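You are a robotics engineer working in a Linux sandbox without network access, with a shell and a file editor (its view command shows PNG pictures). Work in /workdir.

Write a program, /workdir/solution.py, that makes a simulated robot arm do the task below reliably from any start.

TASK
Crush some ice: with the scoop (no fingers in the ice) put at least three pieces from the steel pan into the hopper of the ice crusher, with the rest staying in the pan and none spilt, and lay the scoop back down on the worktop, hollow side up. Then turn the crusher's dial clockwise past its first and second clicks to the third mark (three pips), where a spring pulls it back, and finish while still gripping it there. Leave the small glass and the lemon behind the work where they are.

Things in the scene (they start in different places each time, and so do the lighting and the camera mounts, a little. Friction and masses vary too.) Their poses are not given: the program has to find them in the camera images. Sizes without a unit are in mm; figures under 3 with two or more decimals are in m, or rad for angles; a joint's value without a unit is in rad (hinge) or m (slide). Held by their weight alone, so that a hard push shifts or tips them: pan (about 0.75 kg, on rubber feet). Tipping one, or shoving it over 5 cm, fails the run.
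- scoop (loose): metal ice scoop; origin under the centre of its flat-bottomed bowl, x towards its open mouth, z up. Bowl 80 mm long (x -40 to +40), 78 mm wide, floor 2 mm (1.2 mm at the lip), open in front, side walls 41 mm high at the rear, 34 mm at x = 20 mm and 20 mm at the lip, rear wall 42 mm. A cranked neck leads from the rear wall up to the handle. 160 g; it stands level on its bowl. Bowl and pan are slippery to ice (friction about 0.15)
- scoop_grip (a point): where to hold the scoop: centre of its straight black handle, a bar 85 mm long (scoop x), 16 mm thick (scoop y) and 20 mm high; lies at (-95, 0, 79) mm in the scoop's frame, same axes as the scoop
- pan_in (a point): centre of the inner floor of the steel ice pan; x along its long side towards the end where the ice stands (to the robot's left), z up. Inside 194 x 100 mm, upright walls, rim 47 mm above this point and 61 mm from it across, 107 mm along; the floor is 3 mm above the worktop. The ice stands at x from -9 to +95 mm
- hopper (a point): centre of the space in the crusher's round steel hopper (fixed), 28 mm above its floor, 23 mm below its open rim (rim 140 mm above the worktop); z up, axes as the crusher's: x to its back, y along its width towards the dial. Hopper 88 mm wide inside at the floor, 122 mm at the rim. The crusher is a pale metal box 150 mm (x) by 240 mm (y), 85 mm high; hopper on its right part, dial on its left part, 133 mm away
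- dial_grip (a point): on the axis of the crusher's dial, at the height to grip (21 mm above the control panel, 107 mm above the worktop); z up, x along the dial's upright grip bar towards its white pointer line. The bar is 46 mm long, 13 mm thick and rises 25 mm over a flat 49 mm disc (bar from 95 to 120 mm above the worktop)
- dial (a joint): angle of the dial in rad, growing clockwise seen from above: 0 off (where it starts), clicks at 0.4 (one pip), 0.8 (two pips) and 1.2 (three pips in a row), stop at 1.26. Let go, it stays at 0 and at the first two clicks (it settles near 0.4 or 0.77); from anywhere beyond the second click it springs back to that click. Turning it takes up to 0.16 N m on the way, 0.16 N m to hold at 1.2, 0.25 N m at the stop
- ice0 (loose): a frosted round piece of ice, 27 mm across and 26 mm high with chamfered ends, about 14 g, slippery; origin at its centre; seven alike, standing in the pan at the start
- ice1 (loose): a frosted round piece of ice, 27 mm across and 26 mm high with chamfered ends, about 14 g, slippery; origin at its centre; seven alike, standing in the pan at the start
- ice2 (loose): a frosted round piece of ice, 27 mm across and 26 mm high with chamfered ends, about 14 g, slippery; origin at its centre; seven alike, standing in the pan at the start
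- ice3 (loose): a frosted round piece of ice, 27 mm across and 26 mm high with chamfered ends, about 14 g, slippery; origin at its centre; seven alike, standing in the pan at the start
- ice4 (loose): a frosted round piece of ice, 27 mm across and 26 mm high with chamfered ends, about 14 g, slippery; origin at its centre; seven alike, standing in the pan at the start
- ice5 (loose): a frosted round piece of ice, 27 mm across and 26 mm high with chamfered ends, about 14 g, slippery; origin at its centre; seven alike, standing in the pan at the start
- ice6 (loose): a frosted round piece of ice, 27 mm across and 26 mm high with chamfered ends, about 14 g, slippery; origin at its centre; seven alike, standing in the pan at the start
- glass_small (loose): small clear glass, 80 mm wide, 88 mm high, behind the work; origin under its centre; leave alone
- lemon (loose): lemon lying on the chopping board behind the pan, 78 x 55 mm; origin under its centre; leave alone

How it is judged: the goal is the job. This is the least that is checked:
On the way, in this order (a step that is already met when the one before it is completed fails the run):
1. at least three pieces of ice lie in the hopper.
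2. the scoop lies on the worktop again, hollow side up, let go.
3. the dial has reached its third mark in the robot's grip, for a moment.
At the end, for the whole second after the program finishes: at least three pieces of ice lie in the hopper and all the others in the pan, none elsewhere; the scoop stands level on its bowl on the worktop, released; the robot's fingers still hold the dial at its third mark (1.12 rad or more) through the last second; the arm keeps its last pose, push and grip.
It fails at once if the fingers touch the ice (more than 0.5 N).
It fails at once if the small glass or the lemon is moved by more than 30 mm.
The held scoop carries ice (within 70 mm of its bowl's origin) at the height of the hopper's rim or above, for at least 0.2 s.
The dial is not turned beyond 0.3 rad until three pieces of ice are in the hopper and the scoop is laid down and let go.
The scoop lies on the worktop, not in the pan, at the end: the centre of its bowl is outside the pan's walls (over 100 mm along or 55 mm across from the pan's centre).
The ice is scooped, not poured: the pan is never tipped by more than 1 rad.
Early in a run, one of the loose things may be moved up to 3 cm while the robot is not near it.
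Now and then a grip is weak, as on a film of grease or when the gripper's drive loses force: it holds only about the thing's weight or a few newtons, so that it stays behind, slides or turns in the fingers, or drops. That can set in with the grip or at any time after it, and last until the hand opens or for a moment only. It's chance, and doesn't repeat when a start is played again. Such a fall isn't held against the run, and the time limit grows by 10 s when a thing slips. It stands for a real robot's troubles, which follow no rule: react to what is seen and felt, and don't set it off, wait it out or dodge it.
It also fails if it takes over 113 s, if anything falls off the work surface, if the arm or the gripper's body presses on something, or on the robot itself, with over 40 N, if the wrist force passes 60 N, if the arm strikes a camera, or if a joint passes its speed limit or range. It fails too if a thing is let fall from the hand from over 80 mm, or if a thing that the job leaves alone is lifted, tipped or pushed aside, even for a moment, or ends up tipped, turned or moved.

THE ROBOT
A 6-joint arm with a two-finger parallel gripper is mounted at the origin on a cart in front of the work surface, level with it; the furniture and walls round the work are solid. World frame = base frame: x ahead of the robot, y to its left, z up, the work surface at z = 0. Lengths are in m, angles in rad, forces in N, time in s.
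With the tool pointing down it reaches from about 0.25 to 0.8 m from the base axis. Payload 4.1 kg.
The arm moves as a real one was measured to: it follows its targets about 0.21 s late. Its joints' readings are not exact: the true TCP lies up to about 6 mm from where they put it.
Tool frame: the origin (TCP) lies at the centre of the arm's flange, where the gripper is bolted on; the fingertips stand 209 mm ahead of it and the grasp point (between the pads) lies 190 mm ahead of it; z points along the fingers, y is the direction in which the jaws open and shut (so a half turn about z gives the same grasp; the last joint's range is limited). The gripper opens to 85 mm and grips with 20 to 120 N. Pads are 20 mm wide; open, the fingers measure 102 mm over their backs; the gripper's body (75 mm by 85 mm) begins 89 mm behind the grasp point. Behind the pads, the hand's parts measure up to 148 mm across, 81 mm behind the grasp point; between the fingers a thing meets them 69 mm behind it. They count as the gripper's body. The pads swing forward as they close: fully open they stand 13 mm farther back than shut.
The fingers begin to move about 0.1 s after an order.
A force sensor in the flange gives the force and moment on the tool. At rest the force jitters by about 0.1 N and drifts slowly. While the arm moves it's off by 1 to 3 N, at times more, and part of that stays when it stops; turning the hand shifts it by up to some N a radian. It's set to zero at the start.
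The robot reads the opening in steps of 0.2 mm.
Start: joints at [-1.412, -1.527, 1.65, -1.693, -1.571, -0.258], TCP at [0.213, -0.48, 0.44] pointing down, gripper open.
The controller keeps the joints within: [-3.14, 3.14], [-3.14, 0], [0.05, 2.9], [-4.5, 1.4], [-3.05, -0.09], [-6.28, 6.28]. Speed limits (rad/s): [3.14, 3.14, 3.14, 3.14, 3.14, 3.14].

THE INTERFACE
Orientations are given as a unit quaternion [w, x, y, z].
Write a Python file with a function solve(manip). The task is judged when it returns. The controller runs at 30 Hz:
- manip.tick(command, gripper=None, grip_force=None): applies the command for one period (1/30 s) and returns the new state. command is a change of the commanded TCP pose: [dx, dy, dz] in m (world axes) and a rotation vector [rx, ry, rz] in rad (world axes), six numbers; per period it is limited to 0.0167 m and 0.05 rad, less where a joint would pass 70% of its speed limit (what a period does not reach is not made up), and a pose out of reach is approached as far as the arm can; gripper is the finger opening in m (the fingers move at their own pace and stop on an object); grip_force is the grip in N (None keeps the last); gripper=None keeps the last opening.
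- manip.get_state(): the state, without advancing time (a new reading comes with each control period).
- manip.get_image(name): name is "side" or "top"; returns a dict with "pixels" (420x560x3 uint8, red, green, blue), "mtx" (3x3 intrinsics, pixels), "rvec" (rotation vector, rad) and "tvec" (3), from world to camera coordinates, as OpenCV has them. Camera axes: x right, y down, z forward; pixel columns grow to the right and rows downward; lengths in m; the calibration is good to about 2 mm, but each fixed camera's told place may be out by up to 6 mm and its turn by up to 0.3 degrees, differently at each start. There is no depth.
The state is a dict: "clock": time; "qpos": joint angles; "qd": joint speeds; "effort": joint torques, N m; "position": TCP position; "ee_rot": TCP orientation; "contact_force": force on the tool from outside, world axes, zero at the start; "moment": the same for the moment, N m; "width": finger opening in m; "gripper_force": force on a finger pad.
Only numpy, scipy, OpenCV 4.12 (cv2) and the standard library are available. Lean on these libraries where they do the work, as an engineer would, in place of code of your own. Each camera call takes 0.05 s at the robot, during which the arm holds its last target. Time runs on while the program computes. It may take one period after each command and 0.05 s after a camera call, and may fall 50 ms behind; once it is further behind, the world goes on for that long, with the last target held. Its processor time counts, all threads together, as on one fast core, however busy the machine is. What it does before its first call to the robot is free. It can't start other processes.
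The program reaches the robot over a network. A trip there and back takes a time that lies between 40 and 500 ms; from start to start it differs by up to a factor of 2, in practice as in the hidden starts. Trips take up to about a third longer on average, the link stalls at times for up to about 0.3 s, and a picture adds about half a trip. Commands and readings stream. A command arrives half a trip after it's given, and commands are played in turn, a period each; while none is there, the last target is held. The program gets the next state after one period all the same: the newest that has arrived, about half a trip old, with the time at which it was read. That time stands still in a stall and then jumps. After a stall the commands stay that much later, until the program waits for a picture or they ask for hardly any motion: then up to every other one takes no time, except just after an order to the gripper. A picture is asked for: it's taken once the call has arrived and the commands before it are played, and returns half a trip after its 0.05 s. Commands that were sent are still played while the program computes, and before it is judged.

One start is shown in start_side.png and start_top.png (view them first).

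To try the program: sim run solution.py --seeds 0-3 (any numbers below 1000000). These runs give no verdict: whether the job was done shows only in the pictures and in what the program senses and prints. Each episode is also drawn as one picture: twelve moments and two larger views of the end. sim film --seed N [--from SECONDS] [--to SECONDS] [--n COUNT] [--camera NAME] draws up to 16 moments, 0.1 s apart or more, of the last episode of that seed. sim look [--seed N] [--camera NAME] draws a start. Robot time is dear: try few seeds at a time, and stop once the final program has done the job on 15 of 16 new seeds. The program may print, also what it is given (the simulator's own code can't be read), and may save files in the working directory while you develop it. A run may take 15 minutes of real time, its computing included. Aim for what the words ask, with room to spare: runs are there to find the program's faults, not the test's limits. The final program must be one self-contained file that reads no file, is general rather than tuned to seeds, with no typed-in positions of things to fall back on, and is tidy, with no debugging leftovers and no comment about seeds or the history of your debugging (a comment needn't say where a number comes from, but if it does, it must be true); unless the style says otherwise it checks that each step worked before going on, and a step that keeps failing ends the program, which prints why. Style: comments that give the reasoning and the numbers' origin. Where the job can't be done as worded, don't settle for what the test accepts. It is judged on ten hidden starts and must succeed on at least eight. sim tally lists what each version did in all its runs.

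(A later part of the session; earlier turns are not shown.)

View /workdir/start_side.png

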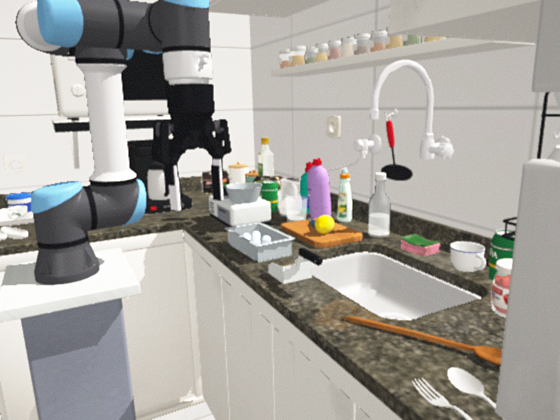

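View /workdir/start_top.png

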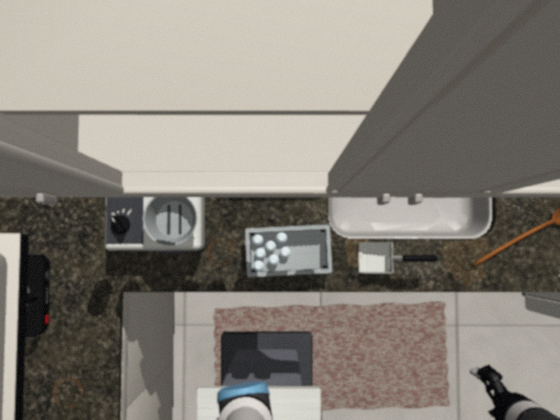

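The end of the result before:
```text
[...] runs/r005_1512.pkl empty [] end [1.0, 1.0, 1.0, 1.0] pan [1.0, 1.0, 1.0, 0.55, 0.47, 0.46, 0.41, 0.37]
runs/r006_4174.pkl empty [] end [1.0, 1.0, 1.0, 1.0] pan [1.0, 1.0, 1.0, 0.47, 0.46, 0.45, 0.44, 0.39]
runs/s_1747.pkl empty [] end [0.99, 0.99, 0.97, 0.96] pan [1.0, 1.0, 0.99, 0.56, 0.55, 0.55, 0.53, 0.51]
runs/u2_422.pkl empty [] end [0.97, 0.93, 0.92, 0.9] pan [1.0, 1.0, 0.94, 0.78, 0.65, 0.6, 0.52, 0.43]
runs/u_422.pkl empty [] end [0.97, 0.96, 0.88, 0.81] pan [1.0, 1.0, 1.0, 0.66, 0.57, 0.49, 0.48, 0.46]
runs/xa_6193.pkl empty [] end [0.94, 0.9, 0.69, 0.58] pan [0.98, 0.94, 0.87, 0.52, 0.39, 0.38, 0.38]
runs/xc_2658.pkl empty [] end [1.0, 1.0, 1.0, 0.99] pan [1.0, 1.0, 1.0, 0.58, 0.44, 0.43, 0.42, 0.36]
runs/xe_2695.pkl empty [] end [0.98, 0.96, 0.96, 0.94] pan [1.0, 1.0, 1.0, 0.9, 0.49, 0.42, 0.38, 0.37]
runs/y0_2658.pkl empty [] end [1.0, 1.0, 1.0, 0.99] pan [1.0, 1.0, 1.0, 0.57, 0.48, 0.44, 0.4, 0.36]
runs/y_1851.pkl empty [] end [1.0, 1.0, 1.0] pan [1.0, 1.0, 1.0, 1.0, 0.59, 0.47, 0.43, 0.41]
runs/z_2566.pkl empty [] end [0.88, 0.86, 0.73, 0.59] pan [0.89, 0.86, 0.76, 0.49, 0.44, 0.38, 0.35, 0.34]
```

```bash
cd /workdir && python3 -m pyflakes solution.py 2>&1 | head; awk 'length>120{print FILENAME": "FNR}' solution.py; sed -n '/^# =.* The job/,/# ---- After a slip/p' solution.py
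```

```bash
cd /workdir && sim run solution.py --seeds 200-203
```

```text
# ========================================= The job ========================================

LEAN = 0.25                                  # the hand leans back on the handle, out of the top camera's way
HAND_ON_SCOOP = pose(GRIP, pitch=-LEAN) @ DOWN
SCOOP_IN_HAND = inv(HAND_ON_SCOOP)
SCOOP_GRIP_FORCE, DIAL_GRIP_FORCE = 100, 50
HANG = np.linalg.norm(LIP - GRIP)            # how far below the grasp point a turned scoop can reach
STROKE_PITCH = 0.07                          # only the lip is on the floor, and ice does not yet slide off
STROKE_START = 0.008                         # of the lip along the pan: the level scoop then fits inside
CARRY_PITCH = -0.25                          # well past the ice's friction angle of 0.15
CARRY_Z = HOPPER_RIM + 0.035                 # of the lip; the heel hangs 20 mm lower
POUR_X = -0.025                              # of the lip: ice leaves at some 0.3 m/s and lands mid-hopper
WEAVE_TICKS = 35                             # periods for the lip to cross the pan once
TRIES = 4


def weave(tick):
    """Forward offset, sideways offset and yaw of the lip in the pan, `tick` periods into a stroke.

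    Pushed straight, the pieces line up along the pan's sides and block the bowl's walls. So each front
    corner in turn jabs in along the pan's side, hooks the piece there inwards and draws back from it.
    The amplitudes, phases and pace were chosen in a model of sliding discs in a sliding pan.
    It starts square, along the pan's right side."""
    phase = np.pi * tick / WEAVE_TICKS
    yaw = 0.19 * np.sin(phase)
    play = PAN_IN[1] - BOWL[-1, 1] * np.cos(yaw) + 0.001     # 1 mm over, so that the corner hugs the side
    heel = 2 * LIP[0] * np.sin(yaw)                          # the heel must stay inside the pan too
    y = np.clip(0.0146 * np.sin(phase - 1.05), max(heel, 0) - play, min(heel, 0) + play)
    return -0.0053 * np.sin(2 * phase - 2.2), y, yaw


class Job:
    """`pan`, `crusher` and `scoop` are poses as the top camera sees them; `bias` takes them to the arm's frame."""

    def __init__(self, manip):
        self.arm = Arm(manip)
        self.first_top, side = self.arm.look(), self.arm.look("side")
        self.crusher = find_crusher(self.first_top)
        self.first_pan = self.pan = find_pan(self.first_top)
        self.scoop = find_scoop(self.first_top)
        self.side_mismatch = camera_mismatch(side, self.scoop)
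        self.bias = np.eye(4)
        self.place = self.scoop              # where the scoop is put back
        self.lip = SCOOP_IN_HAND @ pose(LIP)
        self.left = ice_in_pan(self.first_top, self.pan)
        self.seen_at_first = min(len(self.left), PIECES)     # in glaring light not all of them show
        self.room_unseen = hidden_places(self.first_top, self.crusher)
        self.in_hopper = 0
        self.rounds = 0
        self.scoop_in_pan = False

    @property
    def rest(self):
        """The hand's pose with the scoop standing in its place."""
        return self.bias @ self.place @ HAND_ON_SCOOP

    def in_pan(self, x, y, z, yaw=0.0, pitch=STROKE_PITCH):
        return self.bias @ self.pan @ pose((x, y, z), yaw, pitch)

    def both_views(self):
        self.arm.settle()
        top, side = self.arm.look(), self.arm.look("side")
        side.t = side.t + self.side_mismatch
        return top, side

    def see_scoop(self, near):
        self.arm.settle()
        try:
            self.scoop = find_scoop(self.arm.look(), near)
        except Failure:
            raise Slip("the scoop is not seen standing on the worktop") from None

    def held_scoop(self, views):
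        return find_held_scoop(views, inv(self.bias) @ self.arm.target @ self.lip @ pose(-LIP))

    def check_held(self, views):
        """A grip can slip without losing its force; then only the cameras show that the scoop has turned."""
        moved, margin = self.held_scoop(views)
        if margin > 0.15:
            raise Slip(f"the scoop has turned {pitch_of(moved):.1f} rad in the fingers")

    # ---- Taking the scoop ----

    def take_scoop(self):
        """Takes it from the worktop, looking again until the last moment since it may be moved."""
        arm = self.arm
        height = 0.05
        arm.move(up(height) @ self.bias @ self.scoop @ HAND_ON_SCOOP)
        for _ in range(TRIES):
            self.see_scoop(self.scoop)
            grasp = self.bias @ self.scoop @ HAND_ON_SCOOP
            miss = grasp[:3, 3] - arm.target[:3, 3]
            if np.linalg.norm(miss) < 0.008:
                break
            if height and np.linalg.norm(miss[:2]) > 0.01:
                arm.move(up(height) @ grasp)
            arm.move(grasp, speed=0.15)
            height = 0
        else:
            raise Failure("the scoop does not stay where it is seen")
        self.grip_and_lift(0.015)

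        # The pads have centred the handle, so where the neck is now seen shows how far the camera
        # and the arm disagree across it. Along it, the offset is simply part of the grip.
        view = arm.look()
        told = arm.target @ SCOOP_IN_HAND
        start = inv(self.bias) @ told
        (along,), share = refine(view, LIP_MODEL, lambda p: start @ pose((*p, 0, 0)),
                                 np.zeros(1), (6.0, 3.0, 2.0), slack=1.0)
        if share < 0.4 or abs(along) > 0.012:
            raise Slip("the scoop is not seen where it was gripped")
        across = neck_offset(view, start @ pose((along, 0, 0)))
        self.bias = pose(-told[:3, 1] * across) @ self.bias
        self.lip = SCOOP_IN_HAND @ pose(LIP + (along, 0, 0))
        self.pan = find_pan(view)
        self.left = ice_in_pan(view, self.pan)

    def grip_and_lift(self, height):
        arm = self.arm
        arm.wait(0.2)
        empty = arm.moment(6)
        arm.close(SCOOP_GRIP_FORCE)
        arm.move(up(height) @ arm.target, speed=0.1)
        arm.settle()
        arm.wait(0.1)
        # 160 g some 0.12 m ahead of the flange is 0.19 N m; resting on its lip it is under half of that.
        if (arm.moment(5) - empty) @ arm.target[:3, 1] < 0.11:
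            raise Slip("the scoop's weight is not felt")

    # ---- Scooping and pouring ----

    def enter_pan(self):
        """Mouth first behind the rearmost piece, as the level scoop is longer than the free floor."""
        arm = self.arm
        usual = -0.020                                       # the ice starts at -9 mm
        x = np.clip(min((piece[0] for piece in self.left), default=0) - 0.024, -0.060, usual)
        pitch = np.interp(x, (-0.060, usual), (0.92, 0.6))   # the bowl's floor passes 6 mm over the rear rim
        arm.rise_to(GRIP[2] + PAN_RIM + 0.015)
        arm.move(self.in_pan(x, 0, PAN_RIM + 0.022, pitch=pitch), self.lip)
        # The lip stays 11 mm up: the camera's error along the handle tells on the height of a steep scoop.
        arm.move(self.in_pan(x, 0, PAN_FLOOR + 0.011, pitch=pitch), self.lip, speed=0.12, guarded=True)
        if x < usual:
            arm.move(self.in_pan(usual, 0, PAN_FLOOR + 0.011, pitch=0.6), self.lip, speed=0.08, guarded=True)
        arm.move(self.in_pan(STROKE_START, -0.005, PAN_FLOOR + 0.004), self.lip, speed=0.08, spin=0.6, guarded=True)

    def fill_scoop(self):
        """Drives the lip under the ice, which the pan's end wall holds back, and lifts the load."""
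        arm = self.arm
        arm.settle()
        arm.wait(0.2)
        side = self.pan[:3, 1]
        free = arm.moment(8) @ side
        contact = arm.touch(0.013, 0.004)
        if contact is None:
            raise Slip("the lip does not meet the pan's floor")
        x, _, z = apply(inv(self.in_pan(0, 0, 0, pitch=0)), (contact @ self.lip)[:3, 3])

        def resistance():
            return (arm.moment() @ side - free) / 0.27       # N; the lip is 0.27 m below the flange

        def weaving(tick):
            jab, y, yaw = weave(tick)
            return self.in_pan(x + jab, y, z, yaw)

        # The pan slides at about 5 N, so the advance stops at 2 N, and slows once the pieces are packed.
        arm.move(weaving(0), self.lip)
        for tick in range(1, 26 * WEAVE_TICKS + 1):
            x += DT * np.interp(x, (0.028, 0.036), (0.016, 0.011)) * np.clip(1 - resistance() / 2, -1, 1)
            x = min(x, 0.062)                                # the jabs then stay short of the last row
            arm.step(weaving(tick) @ inv(self.lip))
            if x > 0.060 and tick % WEAVE_TICKS == 0:        # square to the pan, along one of its sides
                x -= self.follow_pan()
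                if x > 0.056:                                # two pieces in line would stop the lip at 45 mm
                    break
                if apart(self.pan, self.first_pan) > 0.040:
                    raise Failure("the ice is jammed, and the pan slides instead")
                arm.move(weaving(tick), self.lip)
        else:
            raise Failure("the lip does not get under the ice")

        # Close to one side, the lip gets under the second row before the piece in the
        # other corner stops it, at about 73 mm.
        y = 0.9 * weave(tick)[1]
        arm.move(self.in_pan(x, y, z), self.lip)
        while x < 0.075 and resistance() < 2.5:
            x += DT * np.interp(x, (0.062, 0.068), (0.011, 0.007))
            arm.step(self.in_pan(x, y, z) @ inv(self.lip))

        # Heel down first, then rock back on the heel, so that the ice slides to the rear.
        arm.move(self.in_pan(x - 0.001, 0.9 * y, z + 0.001, pitch=0), self.lip, spin=0.25)
        arm.move(self.in_pan(x - 0.003, 0.6 * y, z + 0.028, pitch=CARRY_PITCH), self.lip, speed=0.06, spin=0.4)
        arm.move(self.in_pan(x - 0.015, 0, PAN_RIM + 0.010, pitch=CARRY_PITCH), self.lip, speed=0.15)
        self.check_held(self.both_views())

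    def follow_pan(self):
        """Finds the pan again by the end that the hand leaves in view; returns how far it has been pushed along."""
        view, old = self.arm.look(), self.pan
        model = PAN_MODEL[PAN_MODEL[:, 0, 0] > 0]
        region = np.repeat(old[:2, 3], 2) + (-0.10, 0.10, -0.05, 0.17)
        p = search(view, model, PAN_RIM, yaw_of(old) + np.arange(-0.15, 0.16, 0.05), region)
        self.pan = found("pan", refine(view, model, flat, p), 0.35)
        return apply(inv(old), self.pan[:3, 3])[0]

    def pour(self):
        arm = self.arm
        hopper = pose((self.bias @ self.crusher)[:3, 3], np.pi / 2)
        arm.move(up(CARRY_Z - (arm.target @ self.lip)[2, 3]) @ arm.target, speed=0.25)
        arm.move(hopper @ pose((POUR_X, 0, CARRY_Z), pitch=CARRY_PITCH), self.lip, speed=0.25)
        arm.move(hopper @ pose((POUR_X, 0, HOPPER_RIM + 0.012), pitch=0.08), self.lip, spin=0.6)
        # Slowly through the friction angle, so that the pieces leave slowly.
        arm.move(hopper @ pose((POUR_X, 0, HOPPER_RIM + 0.005), pitch=0.5), self.lip, spin=0.35)
        arm.wait(0.3)
        arm.move(hopper @ pose((-0.06, 0, HOPPER_RIM + 0.025), pitch=0.1), self.lip)
        arm.move(self.in_pan(-0.02, 0, PAN_RIM + 0.05, pitch=0), self.lip)

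    def count_ice(self, view):
        """Where part of the hopper is hidden, pieces that have left the pan are taken to be in that part."""
        self.pan = find_pan(view)
        self.left = ice_in_pan(view, self.pan)
        seen = len(ice_in_hopper(view, self.first_top, self.crusher))
        self.in_hopper = max(seen, min(self.seen_at_first - len(self.left), seen + self.room_unseen) if seen else 0)
        print(f"{seen} pieces seen in the hopper, {len(self.left)} in the pan")

    def transfer_ice(self):
        """With the scoop in the hand: scoops until the hopper has enough, and ends above the scoop's place."""
        arm = self.arm
        while self.in_hopper < PIECES_WANTED:
            if self.rounds == TRIES:
                raise Failure(f"only {self.in_hopper} pieces are in the hopper after {TRIES} scoops")
            if not self.scoop_in_pan:
                self.enter_pan()
            self.scoop_in_pan = False
            self.fill_scoop()
            self.rounds += 1
            self.pour()
            arm.move(up(0.075) @ self.rest)
            views = self.both_views()
            self.count_ice(views[0])
            self.check_held(views)

    def lay_down(self):
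        arm = self.arm
        arm.move(up(0.010) @ self.rest, speed=0.15, guarded=True)
        arm.move(up(0.0015) @ self.rest, speed=0.03)
        arm.settle()
        self.let_go()
        self.see_scoop(self.place)
        if apart(self.scoop, self.place) > 0.025:
            raise Slip("the scoop does not stand where it was put")

    def let_go(self):
        """Opens the hand and lifts it clear of the scoop, the hopper and the dial."""
        self.arm.open(0.085)
        self.arm.rise_to(max(self.arm.target[2, 3] + 0.04, GRIP[2] + HOPPER_RIM))

    # ---- After a slip ----
```

```text
seed 200: ran (60.63 s, 0.81 s of it while the program computed)
  peaks (forces smoothed over 0.04 s; joint_speed as a share of its limit): {'wrist_N': 12.66, 'joint_speed': 0.34}
  printed:
    4 pieces seen in the hopper, 3 in the pan
    holding the dial at its third mark; the torque rose by 0.12 N m into it
seed 201: ran (60.75 s, 0.79 s of it while the program computed)
  peaks (forces smoothed over 0.04 s; joint_speed as a share of its limit): {'wrist_N': 4.74, 'joint_speed': 0.3}
  printed:
    4 pieces seen in the hopper, 3 in the pan
    holding the dial at its third mark; the torque rose by 0.12 N m into it
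seed 202: ran (54.12 s, 0.72 s of it while the program computed)
  peaks (forces smoothed over 0.04 s; joint_speed as a share of its limit): {'wrist_N': 8.8, 'joint_speed': 0.32}
  printed:
    4 pieces seen in the hopper, 3 in the pan
    holding the dial at its third mark; the torque rose by 0.11 N m into it
seed 203: ran (66.71 s, 1.8 s of it while the program computed)
  peaks (forces smoothed over 0.04 s; joint_speed as a share of its limit): {'wrist_N': 11.27, 'joint_speed': 0.37}
  printed:
    slip: the grip has lost its force
    0 pieces seen in the hopper, 7 in the pan
    4 pieces seen in the hopper, 3 in the pan
    holding the dial at its third mark; the torque rose by 0.10 N m into it
seed 200 drawn, picture: /workdir/pics/film_47_200.png
seed 201 drawn, picture: /workdir/pics/film_47_201.png
seed 202 drawn, picture: /workdir/pics/film_47_202.png
seed 203 drawn, picture: /workdir/pics/film_47_203.png
4 run
```

```bash
cd /workdir && cat > ends.py <<'E'
import sys,glob,cv2,numpy as np,os
o=[]
for s in range(int(sys.argv[1]),int(sys.argv[2])+1):
    a=cv2.imread(max(glob.glob('pics/film_*_%d.png'%s),key=os.path.getmtime))
    t=cv2.resize(a[860:1000,40:560],None,fx=2.2,fy=2.2,interpolation=cv2.INTER_CUBIC);sd=cv2.resize(a[830:1010,760:1060],(513,308),interpolation=cv2.INTER_CUBIC)
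    r=np.hstack([t,sd]);cv2.putText(r,str(s),(5,25),0,.9,(0,0,255),2);o.append(r)
cv2.imwrite('/tmp/e.png',np.vstack(o))
E
python3 ends.py 200 203
```

View /tmp/e.png

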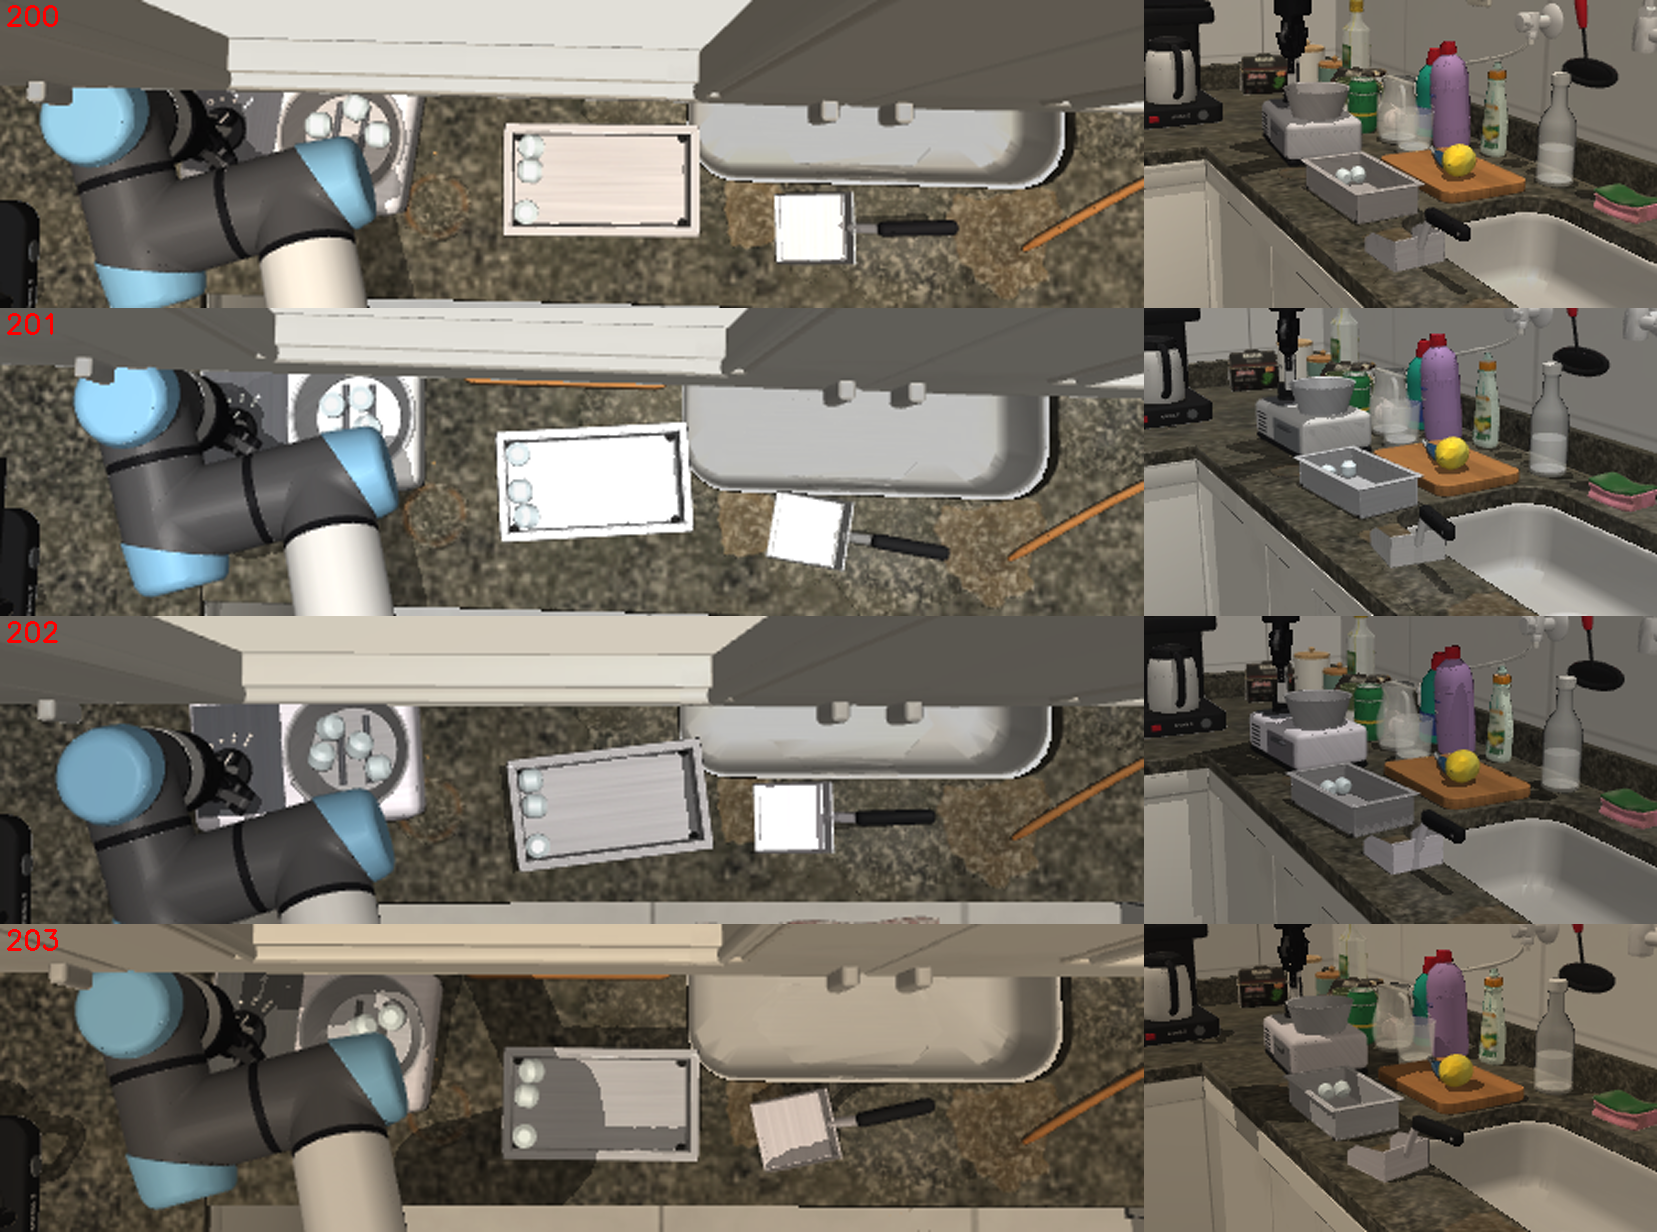

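```bash
cd /workdir && sim run solution.py --seeds 204-209 && python3 ends.py 204 209
```

```text
seed 204: ran (58.08 s, 0.85 s of it while the program computed)
  peaks (forces smoothed over 0.04 s; joint_speed as a share of its limit): {'wrist_N': 10.45, 'joint_speed': 0.32}
  printed:
    4 pieces seen in the hopper, 3 in the pan
    holding the dial at its third mark; the torque rose by 0.11 N m into it
seed 205: ran (57.65 s, 0.78 s of it while the program computed)
  peaks (forces smoothed over 0.04 s; joint_speed as a share of its limit): {'wrist_N': 5.49, 'joint_speed': 0.34}
  printed:
    4 pieces seen in the hopper, 3 in the pan
    holding the dial at its third mark; the torque rose by 0.13 N m into it
seed 206: ran (53.38 s, 0.82 s of it while the program computed)
  peaks (forces smoothed over 0.04 s; joint_speed as a share of its limit): {'wrist_N': 9.87, 'joint_speed': 0.33}
  printed:
    4 pieces seen in the hopper, 3 in the pan
    holding the dial at its third mark; the torque rose by 0.10 N m into it
seed 207: ran (58.02 s, 0.72 s of it while the program computed)
  peaks (forces smoothed over 0.04 s; joint_speed as a share of its limit): {'wrist_N': 7.12, 'joint_speed': 0.33}
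  printed:
    4 pieces seen in the hopper, 3 in the pan
    holding the dial at its third mark; the torque rose by 0.15 N m into it
seed 208: ran (57.76 s, 0.7 s of it while the program computed)
  peaks (forces smoothed over 0.04 s; joint_speed as a share of its limit): {'wrist_N': 9.69, 'joint_speed': 0.35}
  printed:
    4 pieces seen in the hopper, 3 in the pan
    holding the dial at its third mark; the torque rose by 0.11 N m into it
seed 209: ran (57.9 s, 0.76 s of it while the program computed)
  peaks (forces smoothed over 0.04 s; joint_speed as a share of its limit): {'wrist_N': 11.95, 'joint_speed': 0.33}
  printed:
    4 pieces seen in the hopper, 3 in the pan
    holding the dial at its third mark; the torque rose by 0.12 N m into it
seed 204 drawn, picture: /workdir/pics/film_53_204.png
seed 205 drawn, picture: /workdir/pics/film_53_205.png
seed 206 drawn, picture: /workdir/pics/film_53_206.png
seed 207 drawn, picture: /workdir/pics/film_53_207.png
seed 208 drawn, picture: /workdir/pics/film_53_208.png
seed 209 drawn, picture: /workdir/pics/film_53_209.png
6 run
```

View /tmp/e.png

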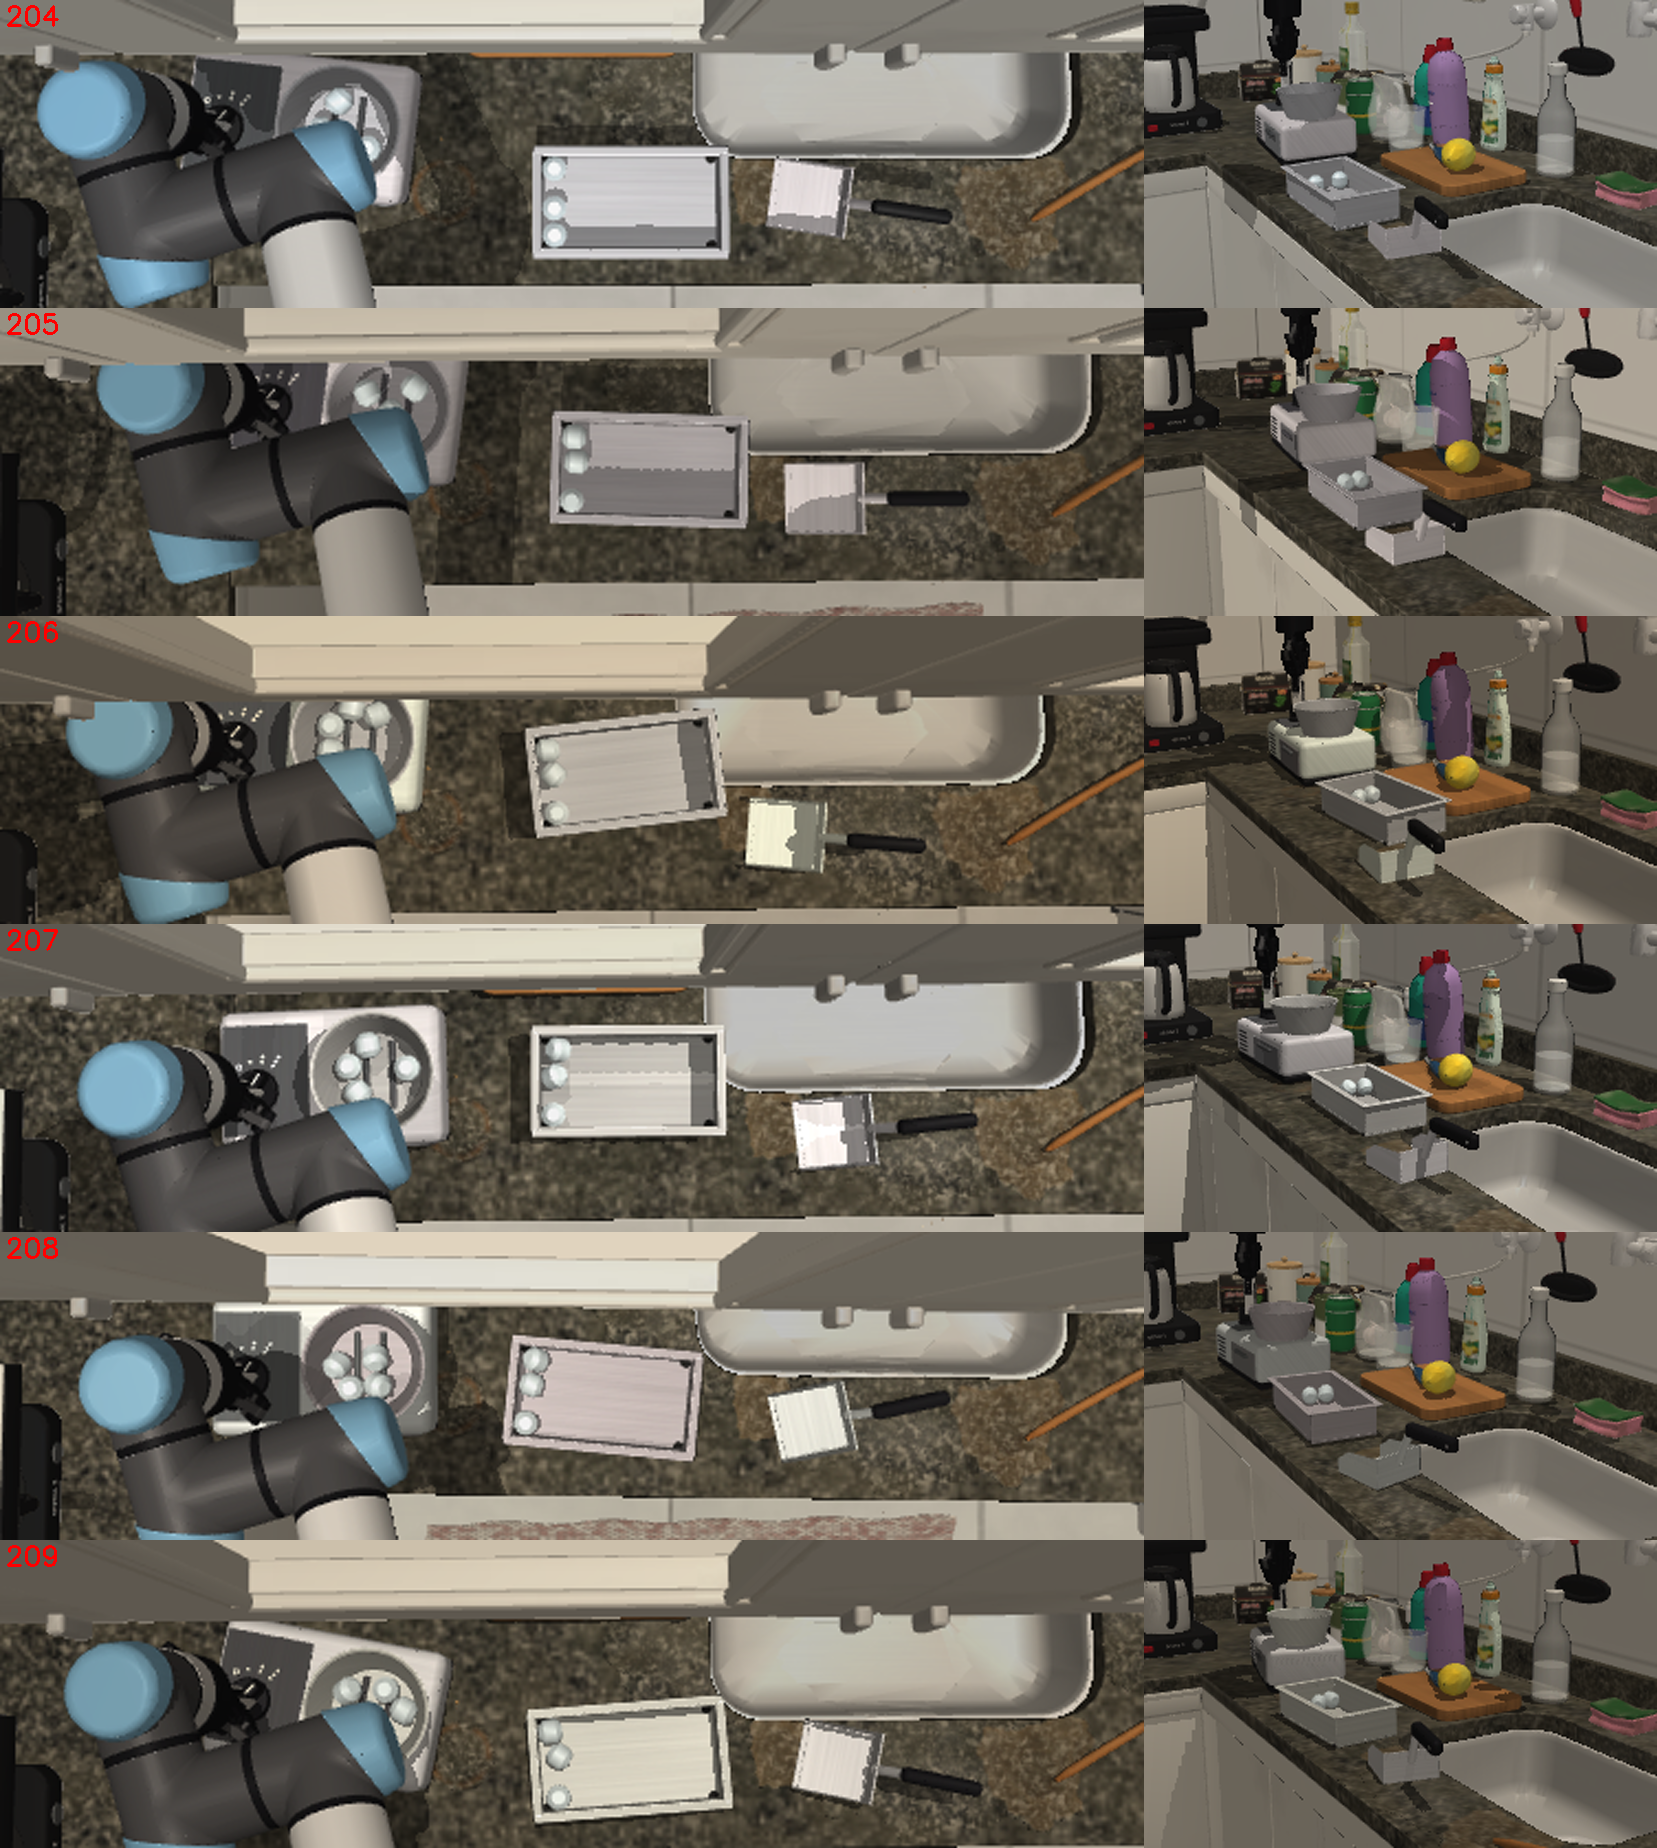

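```bash
cd /workdir && sim run solution.py --seeds 210-215 && python3 ends.py 210 215; sim tally | tail -12
```

```text
seed 210: ran (56.0 s, 0.82 s of it while the program computed)
  peaks (forces smoothed over 0.04 s; joint_speed as a share of its limit): {'wrist_N': 14.55, 'joint_speed': 0.34}
  printed:
    4 pieces seen in the hopper, 3 in the pan
    holding the dial at its third mark; the torque rose by 0.09 N m into it
seed 211: ran (58.18 s, 0.83 s of it while the program computed)
  peaks (forces smoothed over 0.04 s; joint_speed as a share of its limit): {'wrist_N': 10.78, 'joint_speed': 0.31}
  printed:
    4 pieces seen in the hopper, 3 in the pan
    holding the dial at its third mark; the torque rose by 0.12 N m into it
seed 212: ran (57.25 s, 0.82 s of it while the program computed)
  peaks (forces smoothed over 0.04 s; joint_speed as a share of its limit): {'wrist_N': 14.6, 'joint_speed': 0.31}
  printed:
    4 pieces seen in the hopper, 3 in the pan
    holding the dial at its third mark; the torque rose by 0.13 N m into it
seed 213: ran (63.43 s, 2.08 s of it while the program computed)
  peaks (forces smoothed over 0.04 s; joint_speed as a share of its limit): {'wrist_N': 9.6, 'joint_speed': 0.32}
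  printed:
    slip: the grip has lost its force
    0 pieces seen in the hopper, 5 in the pan
    4 pieces seen in the hopper, 3 in the pan
    holding the dial at its third mark; the torque rose by 0.12 N m into it
seed 214: ran (57.44 s, 0.77 s of it while the program computed)
  peaks (forces smoothed over 0.04 s; joint_speed as a share of its limit): {'wrist_N': 13.9, 'joint_speed': 0.3}
  printed:
    4 pieces seen in the hopper, 3 in the pan
    holding the dial at its third mark; the torque rose by 0.11 N m into it
seed 215: ran (54.45 s, 0.68 s of it while the program computed)
  peaks (forces smoothed over 0.04 s; joint_speed as a share of its limit): {'wrist_N': 4.91, 'joint_speed': 0.31}
  printed:
    4 pieces seen in the hopper, 3 in the pan
    holding the dial at its third mark; the torque rose by 0.12 N m into it
seed 210 drawn, picture: /workdir/pics/film_59_210.png
seed 211 drawn, picture: /workdir/pics/film_59_211.png
seed 212 drawn, picture: /workdir/pics/film_59_212.png
seed 213 drawn, picture: /workdir/pics/film_59_213.png
seed 214 drawn, picture: /workdir/pics/film_59_214.png
seed 215 drawn, picture: /workdir/pics/film_59_215.png
6 run
version 17, solution.py: 8 runs, on seeds 100-107; peak wrist force 34 N, highest fall 44 mm, largest shift of a thing to be left alone 0 mm
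version 18, t_m.py: 1 runs, on seeds 102; peak wrist force 13 N, highest fall 0 mm, largest shift of a thing to be left alone 0 mm
version 19, t_n.py: 1 runs, on seeds 100; peak wrist force 34 N, highest fall 40 mm, largest shift of a thing to be left alone 0 mm
version 20, t_p.py: 1 runs, on seeds 102; peak wrist force 10 N, highest fall 41 mm, largest shift of a thing to be left alone 0 mm
version 21, t_q.py: 1 runs, on seeds 100; peak wrist force 5 N, highest fall 0 mm, largest shift of a thing to be left alone 0 mm
version 22, t_u.py: 1 runs, on seeds 105; peak wrist force 16 N, highest fall 44 mm, largest shift of a thing to be left alone 0 mm
version 23, t_q2.py: 1 runs, on seeds 100; peak wrist force 12 N, highest fall 41 mm, largest shift of a thing to be left alone 0 mm
version 24, t_u2.py: 1 runs, on seeds 105; peak wrist force 11 N, highest fall 47 mm, largest shift of a thing to be left alone 0 mm
version 25, t_y.py: 1 runs, on seeds 14; peak wrist force 13 N, highest fall 47 mm, largest shift of a thing to be left alone 0 mm
version 26, t_y0.py: 1 runs, on seeds 0; peak wrist force 5 N, highest fall 37 mm, largest shift of a thing to be left alone 0 mm
version 27, t_z.py: 1 runs, on seeds 15; peak wrist force 38 N, highest fall 44 mm, largest shift of a thing to be left alone 0 mm
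version 28, solution.py as it stands: 16 runs, on seeds 200-215; peak wrist force 15 N, highest fall 43 mm, largest shift of a thing to be left alone 0 mm
```

View /tmp/e.png

```bash
cd /workdir && sim film --seed 213 --from 5 --to 20 --n 12 --camera side; sim film --seed 203 --from 5 --to 20 --n 12 --camera side; grep -n -i -E "seed|debug|open\(.*['\"]|pickle" solution.py; wc -l solution.py
```

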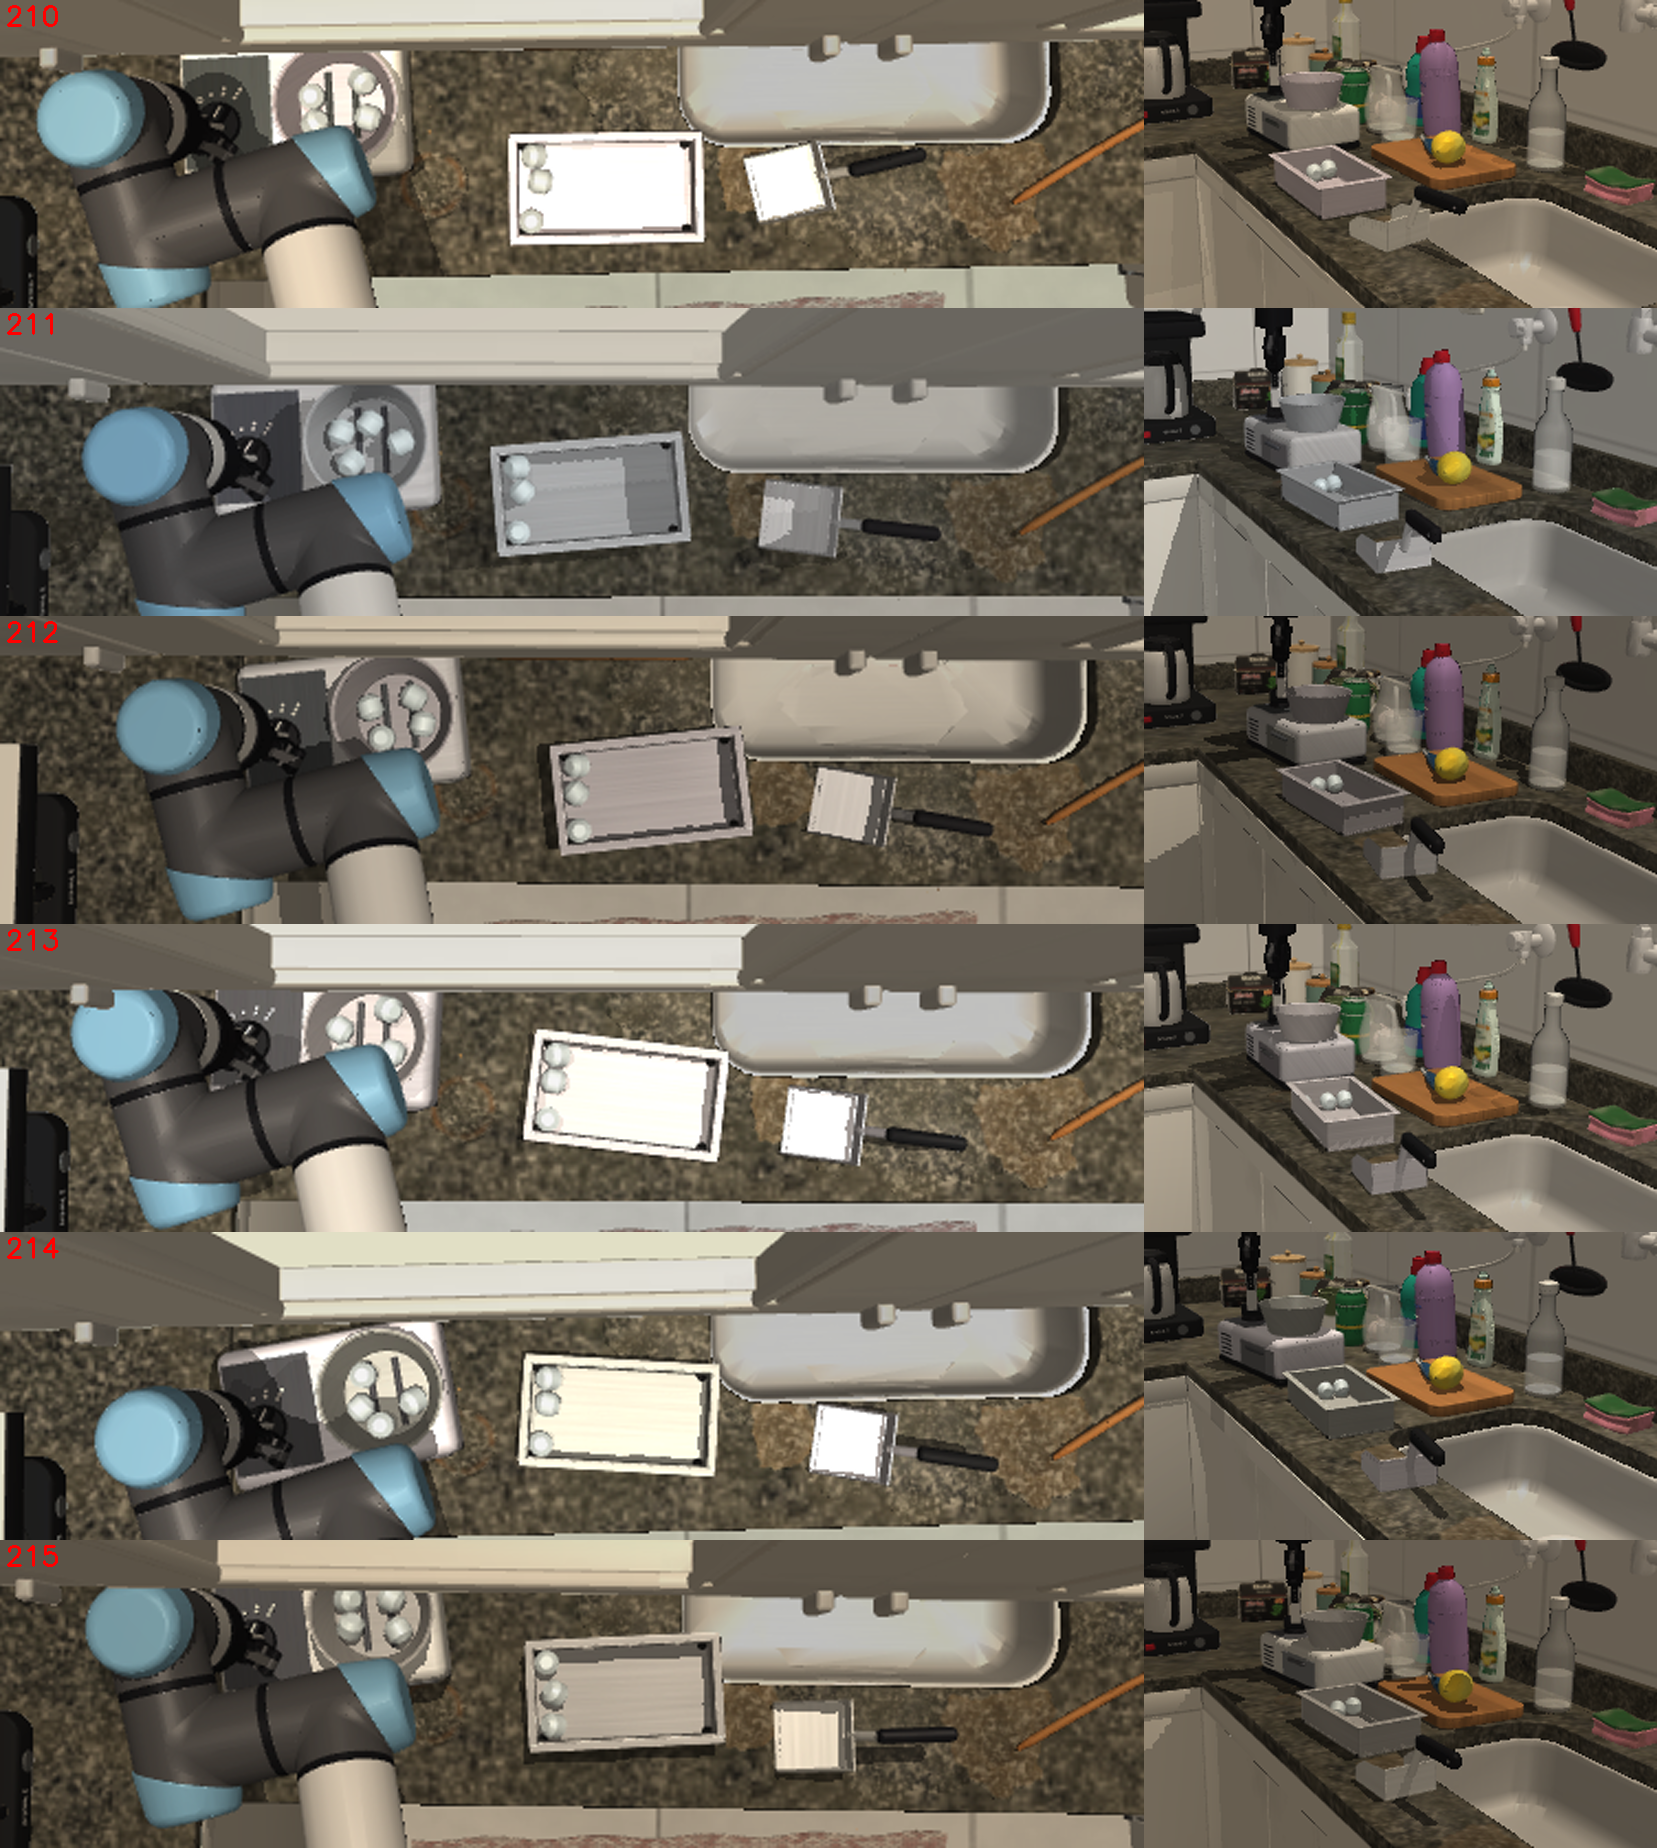

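```text
picture: /workdir/pics/part_3_213.png
picture: /workdir/pics/part_4_203.png
1016 solution.py
```

View /workdir/pics/part_3_213.png

View /workdir/pics/part_4_203.png

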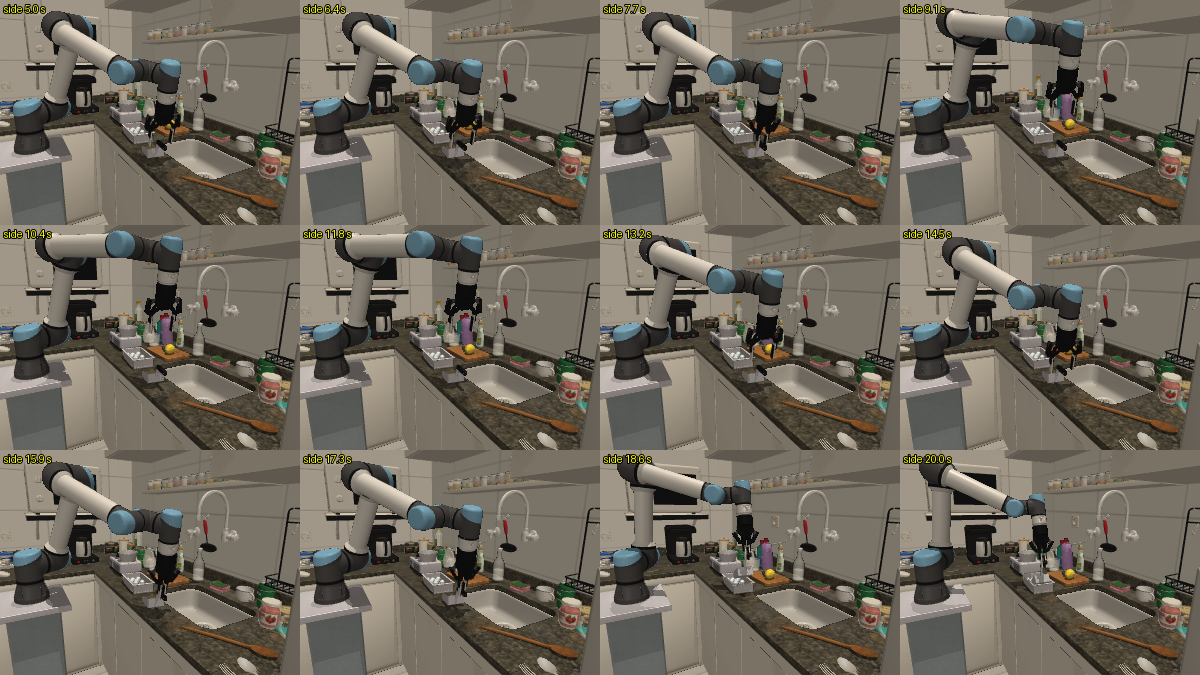

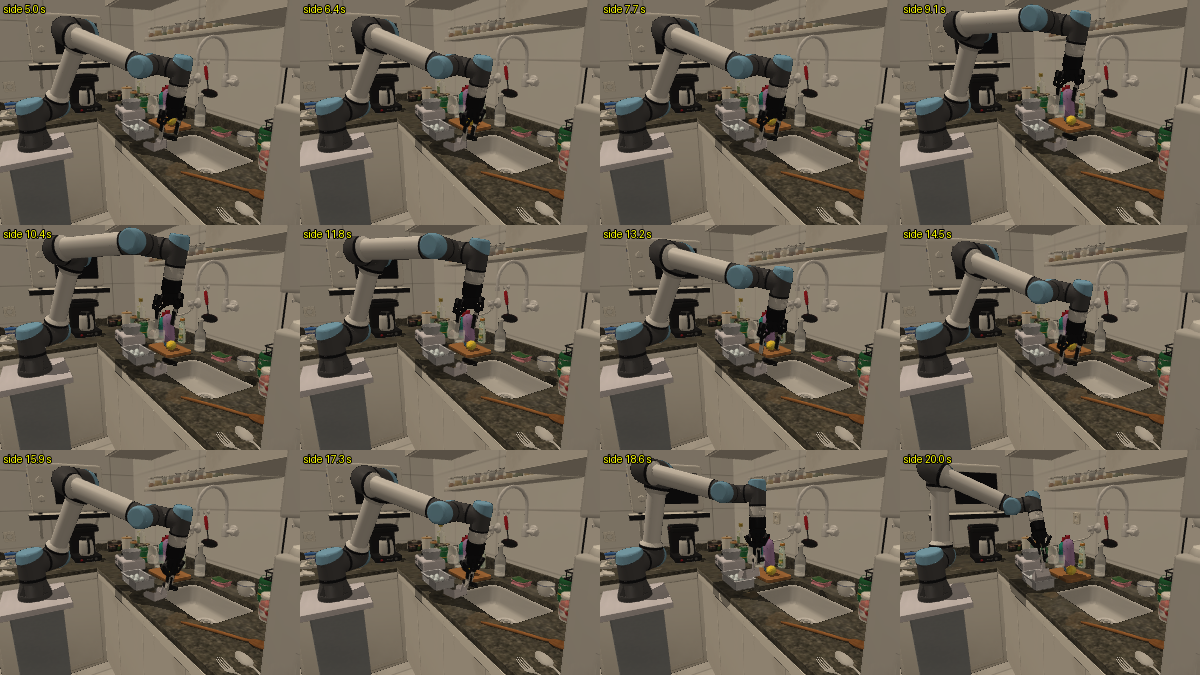

